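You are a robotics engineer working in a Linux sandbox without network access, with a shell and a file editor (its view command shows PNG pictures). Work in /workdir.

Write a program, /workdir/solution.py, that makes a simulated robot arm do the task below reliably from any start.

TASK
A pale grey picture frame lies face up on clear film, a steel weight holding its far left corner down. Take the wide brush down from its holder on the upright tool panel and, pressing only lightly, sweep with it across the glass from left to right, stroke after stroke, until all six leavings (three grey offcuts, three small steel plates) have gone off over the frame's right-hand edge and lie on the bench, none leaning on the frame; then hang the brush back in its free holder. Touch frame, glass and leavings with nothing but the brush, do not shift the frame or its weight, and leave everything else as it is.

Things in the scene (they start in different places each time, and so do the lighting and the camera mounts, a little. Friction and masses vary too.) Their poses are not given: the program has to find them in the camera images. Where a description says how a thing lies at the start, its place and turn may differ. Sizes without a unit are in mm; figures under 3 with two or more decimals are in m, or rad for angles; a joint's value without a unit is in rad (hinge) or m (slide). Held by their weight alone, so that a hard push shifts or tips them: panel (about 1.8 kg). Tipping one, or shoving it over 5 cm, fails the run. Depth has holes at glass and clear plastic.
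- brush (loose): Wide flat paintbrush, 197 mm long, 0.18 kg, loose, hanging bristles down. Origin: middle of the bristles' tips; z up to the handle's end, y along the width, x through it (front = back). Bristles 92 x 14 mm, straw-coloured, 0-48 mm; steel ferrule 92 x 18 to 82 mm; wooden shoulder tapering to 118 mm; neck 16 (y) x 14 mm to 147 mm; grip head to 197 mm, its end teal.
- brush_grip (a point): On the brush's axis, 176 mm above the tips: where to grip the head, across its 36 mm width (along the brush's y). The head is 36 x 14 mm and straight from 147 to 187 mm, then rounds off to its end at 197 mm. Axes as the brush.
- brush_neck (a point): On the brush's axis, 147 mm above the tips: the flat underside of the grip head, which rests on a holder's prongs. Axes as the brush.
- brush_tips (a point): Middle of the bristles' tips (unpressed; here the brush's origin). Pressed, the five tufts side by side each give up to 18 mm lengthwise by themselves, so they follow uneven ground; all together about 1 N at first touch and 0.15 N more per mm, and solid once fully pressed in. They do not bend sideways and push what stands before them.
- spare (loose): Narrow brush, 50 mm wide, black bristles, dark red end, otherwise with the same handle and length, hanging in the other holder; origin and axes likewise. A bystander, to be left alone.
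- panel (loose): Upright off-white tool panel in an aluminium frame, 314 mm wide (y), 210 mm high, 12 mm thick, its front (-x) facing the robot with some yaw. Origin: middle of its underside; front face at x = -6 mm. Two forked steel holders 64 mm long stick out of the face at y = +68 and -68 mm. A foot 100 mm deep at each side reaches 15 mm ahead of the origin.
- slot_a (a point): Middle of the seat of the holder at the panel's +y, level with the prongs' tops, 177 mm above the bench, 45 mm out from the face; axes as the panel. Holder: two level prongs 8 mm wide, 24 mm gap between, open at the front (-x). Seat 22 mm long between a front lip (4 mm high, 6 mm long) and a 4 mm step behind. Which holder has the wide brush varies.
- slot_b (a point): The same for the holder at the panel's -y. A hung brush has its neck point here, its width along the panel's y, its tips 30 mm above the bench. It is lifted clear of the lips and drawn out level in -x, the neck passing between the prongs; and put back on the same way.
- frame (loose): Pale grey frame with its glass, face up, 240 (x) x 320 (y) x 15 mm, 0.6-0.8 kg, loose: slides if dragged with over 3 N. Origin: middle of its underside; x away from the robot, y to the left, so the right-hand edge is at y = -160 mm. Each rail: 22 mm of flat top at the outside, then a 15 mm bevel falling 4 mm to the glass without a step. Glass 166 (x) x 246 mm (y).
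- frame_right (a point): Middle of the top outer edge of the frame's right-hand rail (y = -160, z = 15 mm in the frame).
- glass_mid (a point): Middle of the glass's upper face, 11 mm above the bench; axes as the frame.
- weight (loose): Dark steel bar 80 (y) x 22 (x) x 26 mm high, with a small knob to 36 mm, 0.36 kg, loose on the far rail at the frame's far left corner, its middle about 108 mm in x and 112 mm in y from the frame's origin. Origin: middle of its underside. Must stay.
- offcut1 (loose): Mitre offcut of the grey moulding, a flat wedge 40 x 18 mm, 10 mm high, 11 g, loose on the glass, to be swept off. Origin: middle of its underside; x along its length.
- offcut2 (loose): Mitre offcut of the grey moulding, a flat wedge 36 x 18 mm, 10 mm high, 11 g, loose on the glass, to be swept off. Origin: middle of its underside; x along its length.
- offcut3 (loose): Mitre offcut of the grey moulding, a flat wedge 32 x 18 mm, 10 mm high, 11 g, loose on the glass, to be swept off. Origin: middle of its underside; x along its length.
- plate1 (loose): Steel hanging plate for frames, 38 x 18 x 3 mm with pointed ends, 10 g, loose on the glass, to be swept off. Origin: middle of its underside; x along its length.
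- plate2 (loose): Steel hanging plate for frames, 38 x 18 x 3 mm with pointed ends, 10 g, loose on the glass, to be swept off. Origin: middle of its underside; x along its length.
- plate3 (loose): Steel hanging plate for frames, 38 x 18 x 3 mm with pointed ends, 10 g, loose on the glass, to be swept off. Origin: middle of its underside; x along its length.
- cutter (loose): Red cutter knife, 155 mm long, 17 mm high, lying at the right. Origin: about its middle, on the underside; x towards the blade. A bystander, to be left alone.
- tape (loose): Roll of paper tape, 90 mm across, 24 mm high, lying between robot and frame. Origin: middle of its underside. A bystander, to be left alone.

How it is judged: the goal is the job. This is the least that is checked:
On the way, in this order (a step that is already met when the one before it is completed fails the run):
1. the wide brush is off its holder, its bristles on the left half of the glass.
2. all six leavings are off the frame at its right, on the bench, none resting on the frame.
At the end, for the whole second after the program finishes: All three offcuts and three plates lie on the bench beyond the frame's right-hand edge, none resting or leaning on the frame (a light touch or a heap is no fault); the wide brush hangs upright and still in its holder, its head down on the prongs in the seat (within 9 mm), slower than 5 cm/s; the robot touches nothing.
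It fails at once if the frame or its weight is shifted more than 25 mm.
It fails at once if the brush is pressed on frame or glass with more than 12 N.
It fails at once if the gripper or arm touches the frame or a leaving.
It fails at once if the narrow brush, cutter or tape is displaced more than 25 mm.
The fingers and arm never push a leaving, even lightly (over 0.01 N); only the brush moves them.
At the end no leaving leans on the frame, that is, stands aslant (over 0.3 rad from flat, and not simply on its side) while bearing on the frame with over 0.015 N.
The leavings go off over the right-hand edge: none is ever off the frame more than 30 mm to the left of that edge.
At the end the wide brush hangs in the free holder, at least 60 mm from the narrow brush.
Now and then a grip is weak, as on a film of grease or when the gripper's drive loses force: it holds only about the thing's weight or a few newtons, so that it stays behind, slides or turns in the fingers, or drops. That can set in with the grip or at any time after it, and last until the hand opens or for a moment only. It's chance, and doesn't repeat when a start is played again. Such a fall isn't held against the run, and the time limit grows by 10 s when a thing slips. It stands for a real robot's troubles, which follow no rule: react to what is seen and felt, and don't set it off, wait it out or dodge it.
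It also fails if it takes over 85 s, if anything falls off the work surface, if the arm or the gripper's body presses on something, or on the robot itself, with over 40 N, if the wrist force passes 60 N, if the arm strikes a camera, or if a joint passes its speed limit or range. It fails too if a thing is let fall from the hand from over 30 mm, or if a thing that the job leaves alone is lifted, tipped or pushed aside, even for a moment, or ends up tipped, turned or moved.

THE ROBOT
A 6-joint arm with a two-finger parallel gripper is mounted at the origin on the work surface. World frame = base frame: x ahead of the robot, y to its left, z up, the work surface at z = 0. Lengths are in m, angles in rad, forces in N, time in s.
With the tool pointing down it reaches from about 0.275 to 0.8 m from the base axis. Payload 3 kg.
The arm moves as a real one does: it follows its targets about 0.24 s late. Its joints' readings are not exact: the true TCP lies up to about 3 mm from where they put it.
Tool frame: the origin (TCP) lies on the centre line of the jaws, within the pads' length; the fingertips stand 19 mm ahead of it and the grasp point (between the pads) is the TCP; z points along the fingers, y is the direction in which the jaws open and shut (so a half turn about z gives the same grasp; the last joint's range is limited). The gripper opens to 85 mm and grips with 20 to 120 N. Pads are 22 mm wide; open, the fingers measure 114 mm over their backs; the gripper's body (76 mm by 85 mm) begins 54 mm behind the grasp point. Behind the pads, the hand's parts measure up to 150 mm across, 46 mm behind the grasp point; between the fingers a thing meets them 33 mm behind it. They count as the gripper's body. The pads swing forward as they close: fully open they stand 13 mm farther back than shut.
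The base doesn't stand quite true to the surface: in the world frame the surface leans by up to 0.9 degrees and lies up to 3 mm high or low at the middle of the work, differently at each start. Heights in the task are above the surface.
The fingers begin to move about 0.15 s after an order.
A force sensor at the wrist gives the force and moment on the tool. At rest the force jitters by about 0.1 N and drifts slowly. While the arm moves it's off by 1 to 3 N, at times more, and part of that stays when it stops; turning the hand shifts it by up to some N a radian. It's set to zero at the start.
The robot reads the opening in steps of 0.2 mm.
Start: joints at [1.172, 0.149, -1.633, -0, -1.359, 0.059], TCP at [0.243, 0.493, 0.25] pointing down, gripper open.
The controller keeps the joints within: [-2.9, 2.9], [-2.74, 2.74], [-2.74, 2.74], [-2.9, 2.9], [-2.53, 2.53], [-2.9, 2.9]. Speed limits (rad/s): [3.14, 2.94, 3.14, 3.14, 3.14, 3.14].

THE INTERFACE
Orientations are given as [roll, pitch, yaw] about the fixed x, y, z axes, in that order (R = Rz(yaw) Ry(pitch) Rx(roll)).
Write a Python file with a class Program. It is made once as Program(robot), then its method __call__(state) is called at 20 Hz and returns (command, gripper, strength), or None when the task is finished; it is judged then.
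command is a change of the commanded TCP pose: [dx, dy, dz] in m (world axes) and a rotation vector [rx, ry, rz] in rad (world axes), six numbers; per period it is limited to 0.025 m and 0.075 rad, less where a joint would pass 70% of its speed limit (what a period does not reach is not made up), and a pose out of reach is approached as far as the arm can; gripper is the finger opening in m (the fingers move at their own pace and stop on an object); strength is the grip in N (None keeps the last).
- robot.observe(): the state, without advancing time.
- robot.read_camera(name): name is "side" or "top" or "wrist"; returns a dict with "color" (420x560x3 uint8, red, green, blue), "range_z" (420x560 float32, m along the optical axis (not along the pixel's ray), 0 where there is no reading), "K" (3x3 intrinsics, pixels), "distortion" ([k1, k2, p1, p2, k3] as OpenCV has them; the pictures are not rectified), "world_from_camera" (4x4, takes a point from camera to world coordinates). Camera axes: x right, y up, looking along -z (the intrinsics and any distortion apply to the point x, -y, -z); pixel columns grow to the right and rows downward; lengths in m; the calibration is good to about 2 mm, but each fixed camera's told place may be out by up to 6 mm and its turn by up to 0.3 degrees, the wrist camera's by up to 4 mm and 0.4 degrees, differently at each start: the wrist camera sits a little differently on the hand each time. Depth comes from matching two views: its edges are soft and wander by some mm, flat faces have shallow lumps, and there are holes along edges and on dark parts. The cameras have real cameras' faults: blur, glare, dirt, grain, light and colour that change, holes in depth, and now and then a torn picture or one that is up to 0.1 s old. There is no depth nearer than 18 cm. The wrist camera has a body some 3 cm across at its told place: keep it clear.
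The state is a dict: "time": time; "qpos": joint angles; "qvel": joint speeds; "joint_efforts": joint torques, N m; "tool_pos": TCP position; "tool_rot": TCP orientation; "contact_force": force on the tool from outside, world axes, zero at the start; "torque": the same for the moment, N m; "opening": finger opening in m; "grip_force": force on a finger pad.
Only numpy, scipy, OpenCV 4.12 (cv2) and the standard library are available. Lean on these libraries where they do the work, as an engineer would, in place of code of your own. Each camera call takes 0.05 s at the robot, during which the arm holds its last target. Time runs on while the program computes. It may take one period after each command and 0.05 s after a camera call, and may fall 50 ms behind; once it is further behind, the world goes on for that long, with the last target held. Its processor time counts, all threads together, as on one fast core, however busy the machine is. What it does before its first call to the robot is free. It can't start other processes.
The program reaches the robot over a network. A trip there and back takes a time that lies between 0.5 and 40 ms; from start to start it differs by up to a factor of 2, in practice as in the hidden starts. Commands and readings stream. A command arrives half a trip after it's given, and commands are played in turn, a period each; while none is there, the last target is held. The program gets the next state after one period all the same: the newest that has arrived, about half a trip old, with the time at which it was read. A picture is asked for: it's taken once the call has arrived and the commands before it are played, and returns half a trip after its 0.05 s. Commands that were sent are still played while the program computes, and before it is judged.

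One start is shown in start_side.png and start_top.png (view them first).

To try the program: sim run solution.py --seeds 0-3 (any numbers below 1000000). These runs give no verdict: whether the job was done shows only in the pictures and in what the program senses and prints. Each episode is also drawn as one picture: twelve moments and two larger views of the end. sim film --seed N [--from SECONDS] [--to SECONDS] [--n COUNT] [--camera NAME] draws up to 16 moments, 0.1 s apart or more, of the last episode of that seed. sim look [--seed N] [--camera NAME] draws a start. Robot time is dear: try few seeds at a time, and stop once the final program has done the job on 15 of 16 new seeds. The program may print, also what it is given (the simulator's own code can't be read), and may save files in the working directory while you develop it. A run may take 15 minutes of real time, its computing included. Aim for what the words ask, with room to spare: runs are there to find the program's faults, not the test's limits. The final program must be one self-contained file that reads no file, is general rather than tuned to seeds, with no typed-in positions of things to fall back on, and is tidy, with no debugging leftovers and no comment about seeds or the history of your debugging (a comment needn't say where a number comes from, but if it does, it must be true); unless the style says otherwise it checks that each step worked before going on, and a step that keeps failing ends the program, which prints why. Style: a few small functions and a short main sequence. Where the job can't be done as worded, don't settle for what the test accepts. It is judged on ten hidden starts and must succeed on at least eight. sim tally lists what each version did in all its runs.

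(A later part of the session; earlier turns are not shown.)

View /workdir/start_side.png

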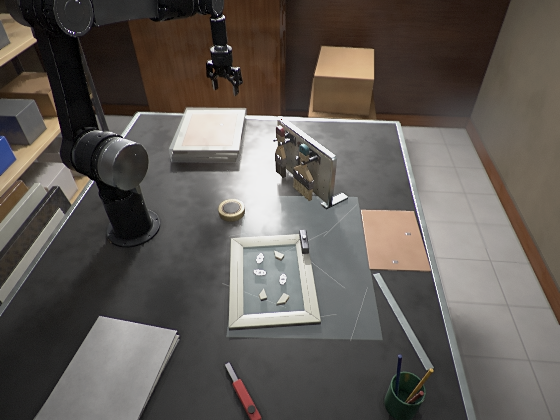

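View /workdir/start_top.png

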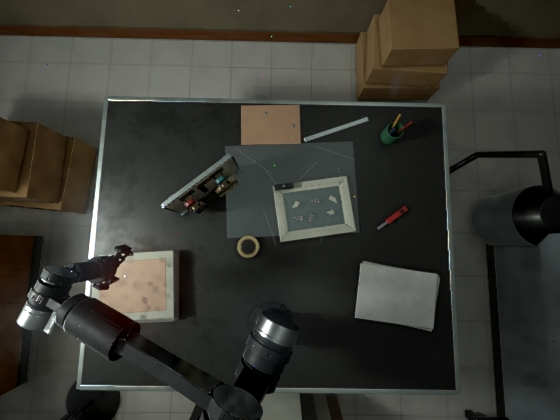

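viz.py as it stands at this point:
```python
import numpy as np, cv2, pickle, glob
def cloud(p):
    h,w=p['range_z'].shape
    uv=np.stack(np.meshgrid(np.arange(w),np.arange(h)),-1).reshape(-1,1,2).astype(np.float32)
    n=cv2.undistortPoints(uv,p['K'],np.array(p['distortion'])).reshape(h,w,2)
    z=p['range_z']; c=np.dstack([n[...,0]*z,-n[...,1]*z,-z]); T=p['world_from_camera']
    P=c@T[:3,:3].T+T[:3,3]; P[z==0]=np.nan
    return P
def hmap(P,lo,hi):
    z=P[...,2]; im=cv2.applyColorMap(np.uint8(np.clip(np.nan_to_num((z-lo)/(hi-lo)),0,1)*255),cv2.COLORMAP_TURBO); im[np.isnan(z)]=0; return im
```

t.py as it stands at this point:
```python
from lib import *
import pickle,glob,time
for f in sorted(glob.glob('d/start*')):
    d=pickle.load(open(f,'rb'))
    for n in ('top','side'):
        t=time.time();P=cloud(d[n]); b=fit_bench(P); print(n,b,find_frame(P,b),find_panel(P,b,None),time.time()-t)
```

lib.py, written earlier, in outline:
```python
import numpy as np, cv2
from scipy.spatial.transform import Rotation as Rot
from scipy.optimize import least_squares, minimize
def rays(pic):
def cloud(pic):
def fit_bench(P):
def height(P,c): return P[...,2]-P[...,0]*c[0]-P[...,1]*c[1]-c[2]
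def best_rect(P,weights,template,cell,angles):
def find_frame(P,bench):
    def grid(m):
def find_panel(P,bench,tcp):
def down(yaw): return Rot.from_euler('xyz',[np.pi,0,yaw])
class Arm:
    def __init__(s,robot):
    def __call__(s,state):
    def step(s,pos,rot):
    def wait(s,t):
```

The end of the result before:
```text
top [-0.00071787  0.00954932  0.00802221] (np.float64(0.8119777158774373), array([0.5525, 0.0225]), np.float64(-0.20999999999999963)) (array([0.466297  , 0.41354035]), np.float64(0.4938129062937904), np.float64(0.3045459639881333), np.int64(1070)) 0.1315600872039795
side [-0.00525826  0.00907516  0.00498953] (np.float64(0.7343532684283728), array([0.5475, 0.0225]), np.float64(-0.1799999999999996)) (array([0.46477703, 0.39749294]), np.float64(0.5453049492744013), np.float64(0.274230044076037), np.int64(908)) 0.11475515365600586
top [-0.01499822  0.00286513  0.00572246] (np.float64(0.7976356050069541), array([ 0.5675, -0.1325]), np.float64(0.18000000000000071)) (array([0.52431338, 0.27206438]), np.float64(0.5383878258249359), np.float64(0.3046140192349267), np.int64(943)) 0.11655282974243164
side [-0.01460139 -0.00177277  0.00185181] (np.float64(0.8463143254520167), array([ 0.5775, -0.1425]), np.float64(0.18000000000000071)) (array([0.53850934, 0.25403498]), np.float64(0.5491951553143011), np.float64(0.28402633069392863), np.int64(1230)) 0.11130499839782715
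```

```bash
cd /workdir; cat > body.py <<'E'
import pickle,time
class Program(Arm):
    def snap(s,names=('wrist',)):
        d={n:s.robot.read_camera(n) for n in names}; d['st']=s.state; d['cmd']=s.pos; s.log.append(d); return d
    def main(s):
        s.log=[]
        d=s.snap(('top','side')); P=cloud(d['top']); b=fit_bench(P); _,fc,fa=find_frame(P,b); pc,pa,_,_=find_panel(P,b,None)
        n=np.array([np.cos(pa),np.sin(pa)]); c=pc-0.05*n
        yield from s.move([*s.pos[:2],0.35])
        for dy in (np.pi/2,0,-np.pi/2):
            yield from s.move([*c,0.35],down(pa+dy)); 
            for k in range(16):
                yield from s.wait(.05)
                if dy==0: print(round(s.state['time'],2),np.round((s.state['tool_pos']-s.pos)*1000,2),np.round(s.state['contact_force'],2))
            s.snap()
        yield from s.move([*(fc+[0,-0.04]),0.33],down(fa-np.pi/2)); yield from s.wait(.6); s.snap(('wrist','side','top'))
        pickle.dump(s.log,open('/workdir/d/v_%d.pkl'%int(time.time()*1000),'wb'))
E
cat lib.py body.py > v.py; sim run v.py --seeds 0-2
cat > t.py <<'E'
from viz import *
for k,f in enumerate(sorted(glob.glob('d/v_*'))):
    L=pickle.load(open(f,'rb'))[1:]
    cv2.imwrite('pics/a%d.png'%k,np.vstack([np.hstack([d['wrist']['color'][...,::-1] for d in L]),np.hstack([hmap(cloud(d['wrist']),*((.15,.25) if i<3 else (-.01,.04))) for i,d in enumerate(L)])]))
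E
python3 t.py
```

View /workdir/pics/a0.png

View /workdir/pics/a1.png

```text
seed 0: ran (12.61 s, 0.07 s of it while the program computed)
  peaks (forces smoothed over 0.04 s; joint_speed as a share of its limit): {'wrist_N': 1.0, 'joint_speed': 0.43}
  printed:
    4.9 [0.3  0.02 0.61] [ 0.89 -0.49  0.26]
    4.95 [0.28 0.02 0.6 ] [ 0.81 -0.1   0.02]
    5.0 [0.29 0.02 0.61] [ 0.92 -0.52  0.06]
    5.05 [0.28 0.02 0.6 ] [ 0.68 -0.41  0.02]
    5.1 [0.28 0.   0.6 ] [ 0.35 -0.24 -0.25]
    5.15 [0.28 0.03 0.61] [ 0.21 -0.48 -0.27]
    5.2 [0.29 0.02 0.61] [ 0.59 -0.62 -0.07]
    5.25 [0.28 0.02 0.6 ] [ 0.61 -0.71  0.2 ]
    5.3 [0.29 0.01 0.62] [ 0.81 -0.38  0.02]
    5.35 [0.29 0.01 0.6 ] [ 0.75 -0.22  0.23]
    5.4 [0.29 0.02 0.63] [ 0.62 -0.18 -0.07]
    5.45 [0.28 0.03 0.61] [ 0.67 -0.32  0.15]
    5.5 [0.28 0.03 0.61] [ 0.62 -0.37  0.01]
    5.55 [0.29 0.01 0.61] [ 0.74 -0.36  0.22]
    5.6 [0.29 0.01 0.6 ] [ 0.65 -0.42  0.06]
    5.65 [0.28 0.02 0.59] [ 0.64 -0.29  0.15]
seed 1: ran (12.99 s, 0.07 s of it while the program computed)
  peaks (forces smoothed over 0.04 s; joint_speed as a share of its limit): {'wrist_N': 0.95, 'joint_speed': 0.37}
  printed:
    5.33 [ 0.29 -0.03  0.62] [-1.   -0.15  0.36]
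    5.38 [ 0.29 -0.03  0.61] [-0.69 -0.19 -0.46]
    5.42 [ 0.29 -0.03  0.61] [-0.55 -0.25 -0.35]
    5.47 [ 0.3  -0.04  0.63] [-0.6  -0.12  0.05]
    5.53 [ 0.29 -0.03  0.63] [-0.34 -0.1   0.29]
    5.58 [ 0.28 -0.02  0.61] [-0.29 -0.01  0.05]
    5.62 [ 0.29 -0.02  0.61] [-0.77  0.08  0.09]
    5.67 [ 0.29 -0.03  0.62] [-0.59  0.04  0.06]
    5.72 [ 0.28 -0.02  0.63] [-0.72 -0.02  0.03]
    5.78 [ 0.29 -0.03  0.61] [-0.74  0.03  0.1 ]
    5.83 [ 0.29 -0.03  0.62] [-0.66 -0.18  0.16]
    5.88 [ 0.29 -0.03  0.62] [-0.71 -0.17  0.09]
    5.92 [ 0.3  -0.02  0.63] [-0.74 -0.06  0.  ]
    5.97 [ 0.29 -0.03  0.61] [-0.79 -0.07  0.11]
    6.03 [ 0.3  -0.03  0.62] [-0.74 -0.12  0.03]
    6.08 [ 0.29 -0.03  0.64] [-0.7  -0.12  0.19]
seed 2: ran (13.02 s, 0.08 s of it while the program computed)
  peaks (forces smoothed over 0.04 s; joint_speed as a share of its limit): {'wrist_N': 0.88, 'joint_speed': 0.34}
  printed:
    5.71 [ 0.24 -0.06  0.62] [ 0.53 -0.32  0.26]
    5.76 [ 0.23 -0.08  0.62] [ 0.22 -0.58  0.4 ]
    5.81 [ 0.22 -0.07  0.61] [-0.07 -0.05 -0.27]
    5.86 [ 0.23 -0.07  0.64] [-0.38 -0.71  0.23]
    5.91 [ 0.22 -0.07  0.62] [-0.1  -0.5   0.33]
    5.96 [ 0.23 -0.08  0.63] [-0.46  0.05  0.01]
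    6.01 [ 0.23 -0.08  0.61] [-0.3  -0.15  0.11]
    6.06 [ 0.22 -0.06  0.6 ] [-0.33 -0.19  0.37]
    6.11 [ 0.23 -0.07  0.62] [-0.2  -0.06  0.11]
    6.16 [ 0.23 -0.08  0.62] [-0.15 -0.    0.15]
    6.21 [ 0.23 -0.08  0.62] [-0.17 -0.09  0.12]
    6.26 [ 0.22 -0.07  0.62] [-0.03 -0.26  0.19]
    6.31 [ 0.22 -0.05  0.62] [-0.14 -0.07  0.07]
    6.36 [ 0.23 -0.07  0.62] [-0.14 -0.17  0.06]
    6.41 [ 0.23 -0.07  0.63] [-0.12 -0.24  0.06]
    6.46 [ 0.23 -0.06  0.61] [-0.14 -0.17  0.17]
seed 0 drawn, picture: /workdir/pics/film_5_0.png
seed 1 drawn, picture: /workdir/pics/film_5_1.png
seed 2 drawn, picture: /workdir/pics/film_5_2.png
3 run
```

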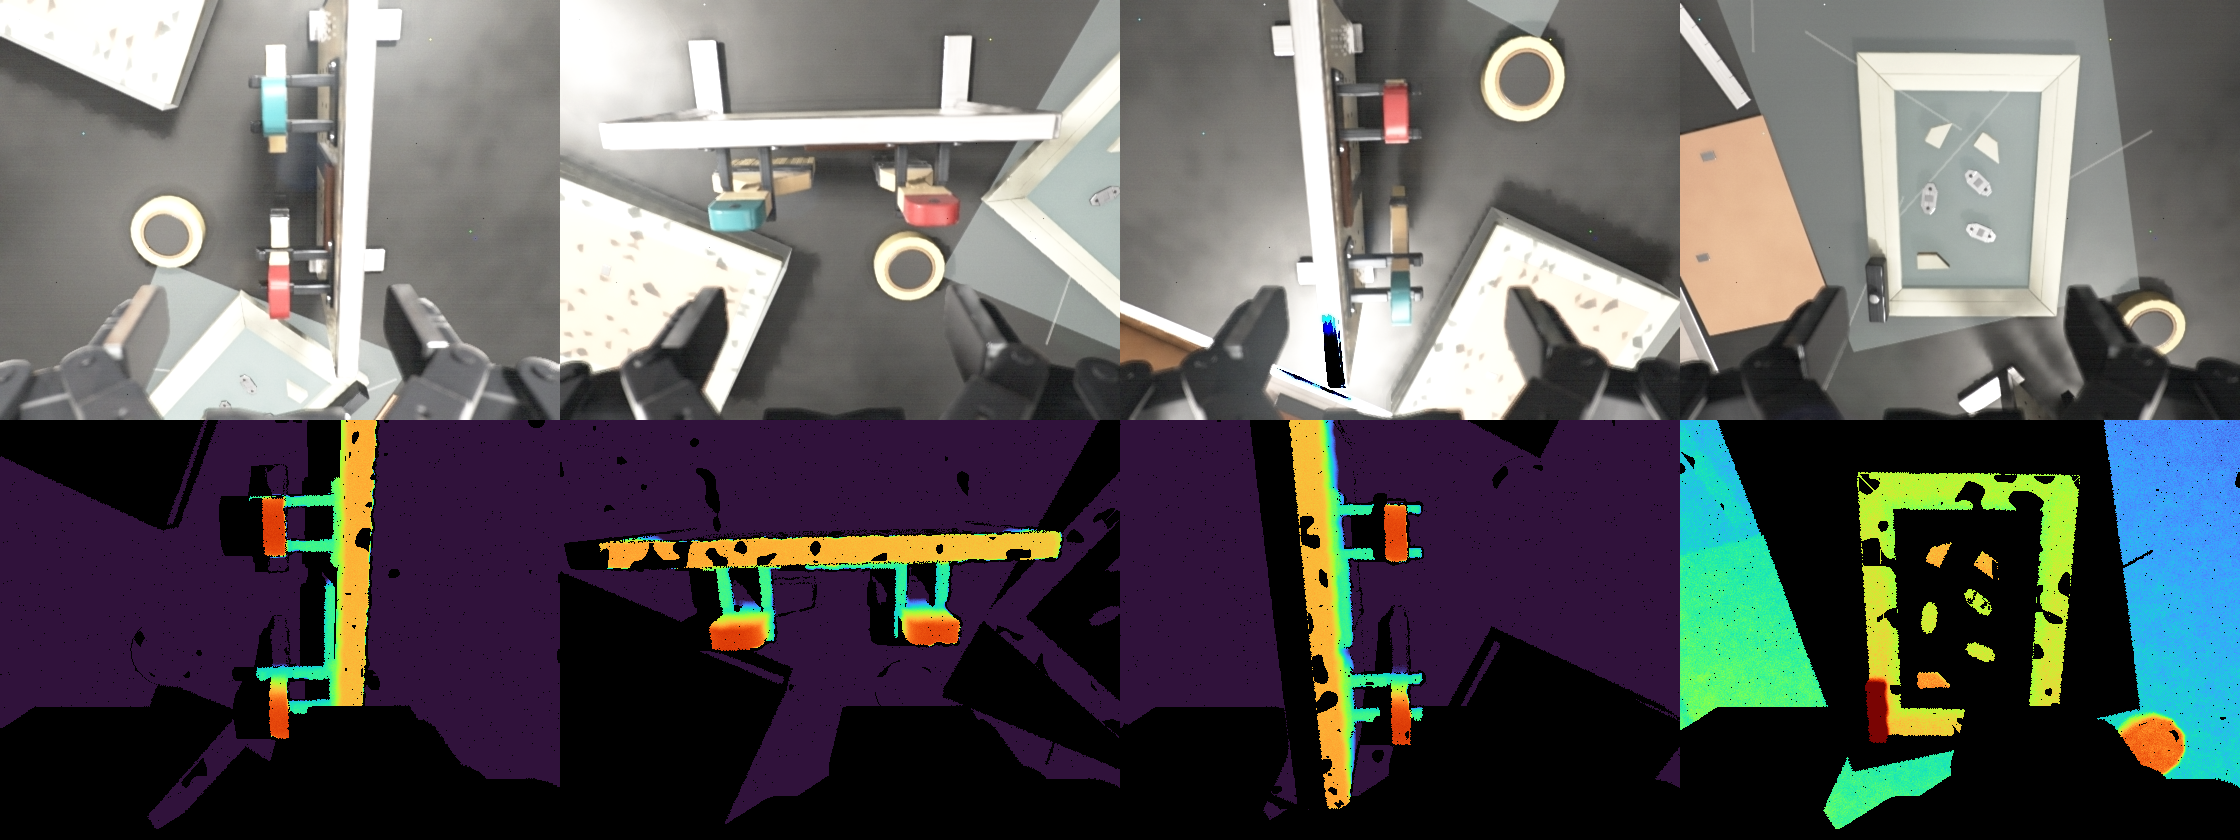

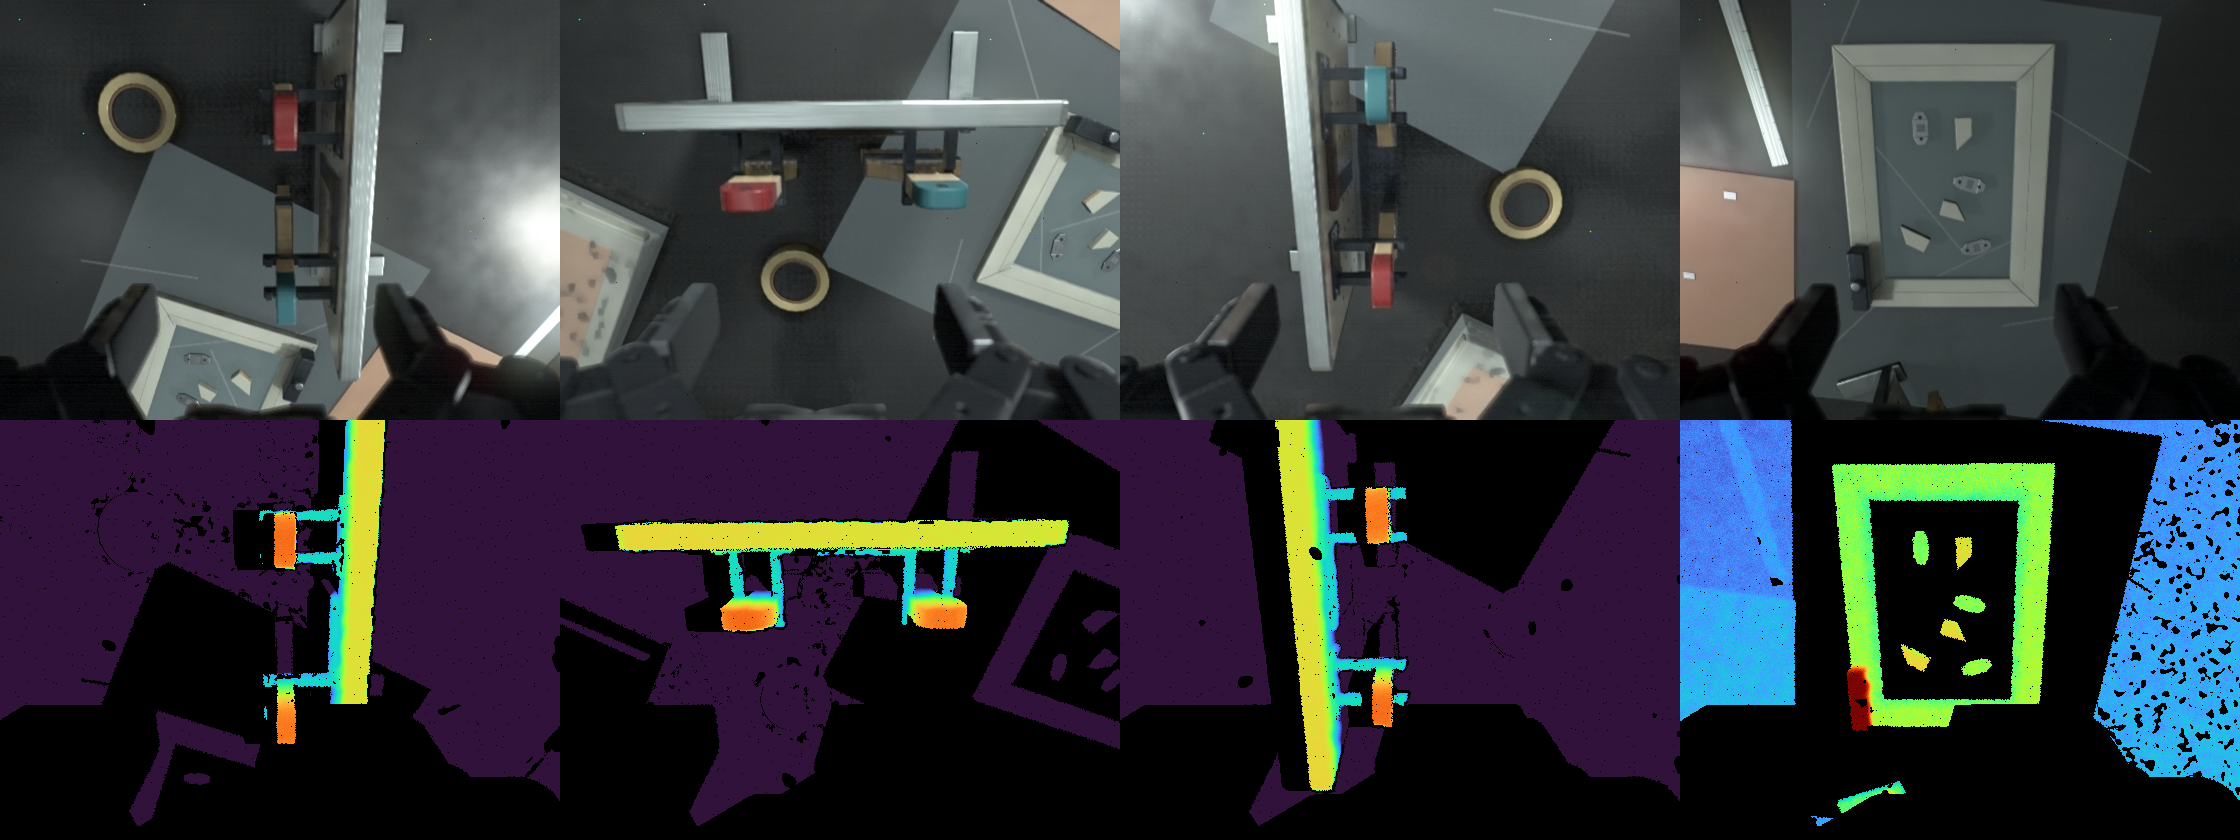

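```bash
cd /workdir; cat > t.py <<'E'
from lib import *
import pickle,glob
np.set_printoptions(precision=4,suppress=True)
for k,f in enumerate(sorted(glob.glob('d/v_*'))):
    L=pickle.load(open(f,'rb'))
    P=cloud(L[0]['top']); b=fit_bench(P); pc,pa,_,_=find_panel(P,b,None); print('coarse',pc,pa,b,find_frame(P,b))
    Rp=Rot.from_euler('z',pa).as_matrix()
    for d in L[1:4]:
        w=d['wrist']; P=cloud(w); hsv=cv2.cvtColor(w['color'],cv2.COLOR_RGB2HSV); H,S,V=np.moveaxis(hsv.astype(int),2,0)
        Q=(P-[*pc,0])@Rp
        out=[]
        for m in ((abs(H-92)<14)&(S>70), ((H<8)|(H>168))&(S>90)):
            m&=(Q[...,2]>.19)&(Q[...,0]<-.025)
            q=Q[m]; zt=np.percentile(q[:,2],90); hs=np.median(hsv[m],0)
            q=Q[(np.linalg.norm(Q[...,:2]-np.median(q[:,:2],0),axis=-1)<.028)&(Q[...,2]>zt-.010)]
            lo,hi=np.percentile(q,[2,98],axis=0); out.append(np.r_[(lo+hi)[:2]/2,zt,(hi-lo)[:2]]*1000)
        q=Q[(abs(Q[...,0])<.022)&(Q[...,2]>.2)&(abs(Q[...,1])<.17)]; zt=np.median(q[:,2]); q=q[abs(q[:,2]-zt)<.004]; c=np.polyfit(q[:,1],q[:,0],1)
        print(np.round(out[0],1),np.round(out[1],1),'panel',c,zt,hs)
    P=cloud(L[4]['wrist']); bw=fit_bench(P); print(bw, find_frame(P,b))
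E
python3 t.py
```

```text
coarse [0.4661 0.4163] 0.49044087718819773 [-0.0008  0.0097  0.008 ] (np.float64(0.8191933240611962), array([0.5525, 0.0225]), np.float64(-0.1799999999999996))
[-51.   68.1 235.8  12.8  32. ] [-48.3 -66.  234.1  12.8  30.6] panel [-0.023   0.0044] 0.21738226890865503 [  1. 118. 254.]
[-53.4  67.9 235.8  13.9  32. ] [-50.7 -65.6 233.2  14.6  31.8] panel [-0.0171  0.0035] 0.21682530050521093 [  1. 118. 237.]
[-52.1  69.7 234.3  12.9  30.2] [-49.6 -64.1 233.9  13.1  31.7] panel [-0.0245  0.003 ] 0.21674371864483574 [  1. 129. 234.]
[ 0.0143  0.015  -0.0033] (np.float64(0.6488178025034771), array([0.5475, 0.0275]), np.float64(-0.1799999999999996))
coarse [0.5238 0.2725] 0.5340180144019137 [-0.015   0.0029  0.0056] (np.float64(0.8122392211404729), array([ 0.5725, -0.1325]), np.float64(0.18000000000000071))
[-43.  -75.  226.7  13.3  29.9] [-44.3  58.7 228.1  13.1  31.5] panel [-0.0086  0.0101] 0.20985094930185455 [  0. 134. 119.]
[-41.7 -72.8 226.5  13.4  30.9] [-42.4  61.7 228.3  13.8  32.3] panel [-0.0057  0.0125] 0.2093023426861367 [  0. 124. 130.]
[-37.7 -74.7 226.5  13.2  31.5] [-38.7  59.7 227.9  13.7  30. ] panel [-0.0059  0.0145] 0.20931174055134918 [  0. 131. 146.]
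[-0.0027  0.0103  0.0033] (np.float64(0.7437325905292479), array([ 0.5825, -0.1375]), np.float64(0.21000000000000074))
coarse [0.6353 0.2664] 0.6602220802952372 [ 0.0045  0.0104 -0.0032] (np.float64(0.7990264255910987), array([ 0.5475, -0.0575]), np.float64(-0.1799999999999996))
[-48.9 -67.2 228.8  13.2  31.7] [-48.7  67.4 230.5  13.   32.2] panel [0.0029 0.0053] 0.2132573929341978 [  1. 125. 172.]
[-52.5 -65.8 229.1  14.3  30.6] [-52.2  67.7 230.1  14.3  32.7] panel [0.0045 0.0028] 0.21278923519738588 [  2. 122. 147.]
[-51.2 -64.  229.   13.1  31.2] [-50.6  70.4 230.5  12.5  31.6] panel [0.001  0.0034] 0.21213886467973733 [  1.  95. 175.]
[ 0.0085  0.0188 -0.0038] (np.float64(0.7170596393897365), array([ 0.5425, -0.0525]), np.float64(-0.14999999999999958))
```

```bash
cd /workdir; cat > body.py <<'E'
import pickle,time
def Rz(a): return Rot.from_euler('z',a).as_matrix()
def head(w,pc,pa):
    P=cloud(w); H,S,V=np.moveaxis(cv2.cvtColor(w['color'],cv2.COLOR_RGB2HSV).astype(int),2,0); Q=(P-[*pc,0])@Rz(pa)
    q=Q[(abs(H-92)<14)&(S>70)&(Q[...,2]>.19)&(Q[...,0]<-.025)]; zt=np.percentile(q[:,2],90)
    q=Q[(np.linalg.norm(Q[...,:2]-np.median(q[:,:2],0),axis=-1)<.028)&(Q[...,2]>zt-.010)]
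    lo,hi=np.percentile(q,[2,98],axis=0); h=np.r_[(lo+hi)[:2]/2,zt]
    q=Q[(abs(Q[...,0])<.025)&(Q[...,2]>.2)&(abs(Q[...,1])<.17)]; zt=np.median(q[:,2]); q=q[abs(q[:,2]-zt)<.004]; c=np.polyfit(q[:,1],q[:,0],1)
    return Rz(pa)@h+[*pc,0],pa-c[0]
def fine_frame(w,bench,fc,fa):
    P=cloud(w); h=height(P,bench); Q=(P-[*fc,0])@Rz(fa); d=np.maximum(abs(Q[...,0])-.12,abs(Q[...,1])-.16)
    rail=(d<-.005)&(d>-.02); dz=np.nanmedian(h[rail]); cell=.002
    m=(abs(h-dz)<.006)&(d<.025)&(d>-.055); g=np.zeros((200,200),np.float32); ij=np.round(Q[m][:,:2]/cell).astype(int)+100; g[tuple(ij.T)]=1
    p=(np.argwhere(g)-100)*cell
    def cost(v):
        q=(p-v[:2]/1000)@Rz(v[2]/200)[:2,:2]; d=np.maximum(abs(q[:,0])-.12,abs(q[:,1])-.16)
        return np.minimum(np.maximum(abs(d+.0185)-.016,0),.006).mean()
    v=minimize(cost,[0,0,0],method='Nelder-Mead',options=dict(initial_simplex=np.vstack([np.zeros(3),5*np.eye(3)]),xatol=.1)).x
    c=fc+Rz(fa)[:2,:2]@v[:2]/1000
    return c,fa+v[2]/200,dz
class Program(Arm):
    def snap(s,tag,names=('wrist',)):
        d={n:s.robot.read_camera(n) for n in names}; d['st']=s.state; d['tag']=tag; s.log.append(d); return d
    def __call__(s,st):
        r=Arm.__call__(s,st); s.tr.append(np.r_[st['time'],st['tool_pos'],s.pos,st['contact_force'],st['torque'],st['opening'],st['grip_force']])
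        if r is None: pickle.dump((s.log,np.array(s.tr)),open('/workdir/d/b_%d.pkl'%int(time.time()*1000),'wb'))
        return r
    tr=None
    def main(s):
        s.log=[]; s.tr=[]
        d=s.snap('start',('top','side')); P=cloud(d['top']); b=fit_bench(P); _,fc,fa=find_frame(P,b); pc,pa,_,_=find_panel(P,b,None)
        b2=(b+fit_bench(cloud(d['side'])))/2
        n=np.array([np.cos(pa),np.sin(pa)]); c=pc-0.05*n
        yield from s.move([*s.pos[:2],0.35])
        yield from s.move([*(fc+[0,-0.02]),0.35],down(fa-np.pi/2),v=.35,w=1.3); yield from s.wait(.35); w=s.snap('frame')['wrist']
        fc,fa,dz=fine_frame(w,b2,fc,fa); print('frame',fc,fa,dz)
        hs=[]
        for dy in (-np.pi/2,0):
            yield from s.move([*c,0.35],down(pa+dy),v=.35,w=1.3); yield from s.wait(.35)
            hs.append(head(s.snap('panel')['wrist'],pc,pa))
        e=np.linalg.solve((Rz(pa)-Rz(pa-np.pi/2))[:2,:2],(hs[1][0]-hs[0][0])[:2]); top=hs[1][0]-Rz(pa)@[*e,0]; pa=(hs[0][1]+hs[1][1])/2
        print('head',hs,e); fc=fc-(Rz(fa-np.pi/2)@[*e,0])[:2]
        tilt=Rot.from_rotvec([b2[1],-b2[0],0]); Pn=tilt.as_matrix()@Rz(pa); g=top-.021*Pn[:,2]
        yield from s.move(g+[0,0,.06],tilt*down(pa)); yield from s.move(g,v=.12); yield from s.wait(.3)
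        s.opening=0.02; s.strength=90; yield from s.wait(1.0); s.snap('grip')
        yield from s.move(g+[0,0,.012],v=.06); yield from s.wait(.5); s.snap('lift')
        out=g+[0,0,.012]-.1*Pn[:,0]
        yield from s.move(out,v=.15); yield from s.wait(.3); s.snap('out')
        F=tilt.as_matrix()@Rz(fa); o=np.r_[fc,b2@[*fc,1]+dz-.015]; R=tilt*down(fa-np.pi/2)
        at=lambda x,y,z: o+F@[x,y,z+.176]
        yield from s.move(out+[0,0,.05]); yield from s.move(at(0,.12,.08),R,w=1.3); yield from s.wait(.3); s.snap('over',('wrist','side'))
        for x in (0,.04,-.04):
            yield from s.move(at(x,.12,.035)); yield from s.wait(.3)
            yield from s.move(at(x,.12,.005),v=.03); yield from s.wait(.5); s.snap('down')
            yield from s.move(at(x,-.175,.005),v=.15); yield from s.move(at(x,-.21,-.002),v=.1); yield from s.wait(.3); s.snap('end')
            yield from s.move(at(x,-.21,.05)); yield from s.wait(.3); s.snap('up',('wrist','side'))
            yield from s.move(at(x,.12,.05),v=.35)
        for y,z in ((.0,.07),(-.08,.15)):
            yield from s.move(at(0,y,z)); yield from s.wait(.3); s.snap('check',('wrist','side'))
        yield from s.move(out+[0,0,.05],tilt*down(pa),w=1.3); yield from s.move(out)
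        yield from s.move(g+[0,0,.012],v=.1); yield from s.move(g,v=.05); yield from s.wait(.3)
        s.opening=.07; yield from s.wait(.7); yield from s.move(g+[0,0,.1]); yield from s.wait(.3); s.snap('done')
E
cat lib.py body.py > v.py; sim run v.py --seeds 0-1
cat > show.py <<'E'
from viz import *
import sys
def plot(tr,name,t0=0,t1=1e9):
    tr=tr[(tr[:,0]>=t0)&(tr[:,0]<=t1)]; W=1800; im=np.full((900,W,3),255,np.uint8); t=tr[:,0]; X=(t-t[0])/(t[-1]-t[0])*(W-50)+40
    for k,(cols,lo,hi) in enumerate((([1,2,3],-.4,.7),([7,8,9],-5,5),([10,11,12],-.8,.8))):
        for v in np.linspace(lo,hi,11):
            y=int(300*k+290-(v-lo)/(hi-lo)*280); cv2.line(im,(40,y),(W,y),(220,)*3); cv2.putText(im,'%.2f'%v,(0,y),0,.35,(0,0,0))
        for c,col in zip(cols,((0,0,255),(0,160,0),(255,0,0))):
            cv2.polylines(im,[np.int32(np.c_[X,300*k+290-(tr[:,c]-lo)/(hi-lo)*280])],False,col)
    for s in range(int(t[0])+1,int(t[-1])+1,2): cv2.putText(im,str(s),(int((s-t[0])/(t[-1]-t[0])*(W-50)+40),899),0,.4,(0,0,0))
    cv2.imwrite(name,im)
def sheet(ims,name,n=4):
    ims=list(ims)
    while len(ims)%n: ims.append(np.zeros_like(ims[0]))
    cv2.imwrite(name,np.vstack([np.hstack(ims[i:i+n]) for i in range(0,len(ims),n)]))
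def lab(d,cam='wrist'):
    im=np.ascontiguousarray(d[cam]['color'][...,::-1]); cv2.putText(im,'%s %.1f'%(d['tag'],d['st']['time']),(5,20),0,.6,(0,255,255),2); return im
if __name__=='__main__':
    L,tr=pickle.load(open(sorted(glob.glob('d/b_*'))[int(sys.argv[1])],'rb'))
    plot(tr,'pics/tr.png'); sheet([lab(d) for d in L if 'wrist' in d][3:],'pics/a.png')
E
python3 show.py -2
```

View /workdir/pics/a.png

View /workdir/pics/tr.png

```text
seed 0: ran (50.53 s, 0.1 s of it while the program computed)
  peaks (forces smoothed over 0.04 s; joint_speed as a share of its limit): {'wrist_N': 14.68, 'joint_speed': 0.39}
  printed:
    frame [0.55057395 0.02691794] -0.18749219401364497 0.013652459855829066
    head [(array([0.38705929, 0.4531387 , 0.23494505]), np.float64(0.5126359566007302)), (array([0.38714319, 0.45099097, 0.23595965]), np.float64(0.5103117141689851))] [-0.00143584 -0.00049824]
seed 1: ran (49.42 s, 0.11 s of it while the program computed)
  peaks (forces smoothed over 0.04 s; joint_speed as a share of its limit): {'wrist_N': 12.68, 'joint_speed': 0.39}
  printed:
    frame [ 0.58267517 -0.13525204] 0.1803099640673862 0.0192505984163977
    head [(array([0.52925047, 0.1890913 , 0.22646282]), np.float64(0.5416794171603532)), (array([0.52505765, 0.18854714, 0.2265824 ]), np.float64(0.5396034303662037))] [-0.00111015  0.00277588]
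seed 0 drawn, picture: /workdir/pics/film_7_0.png
seed 1 drawn, picture: /workdir/pics/film_7_1.png
2 run
```

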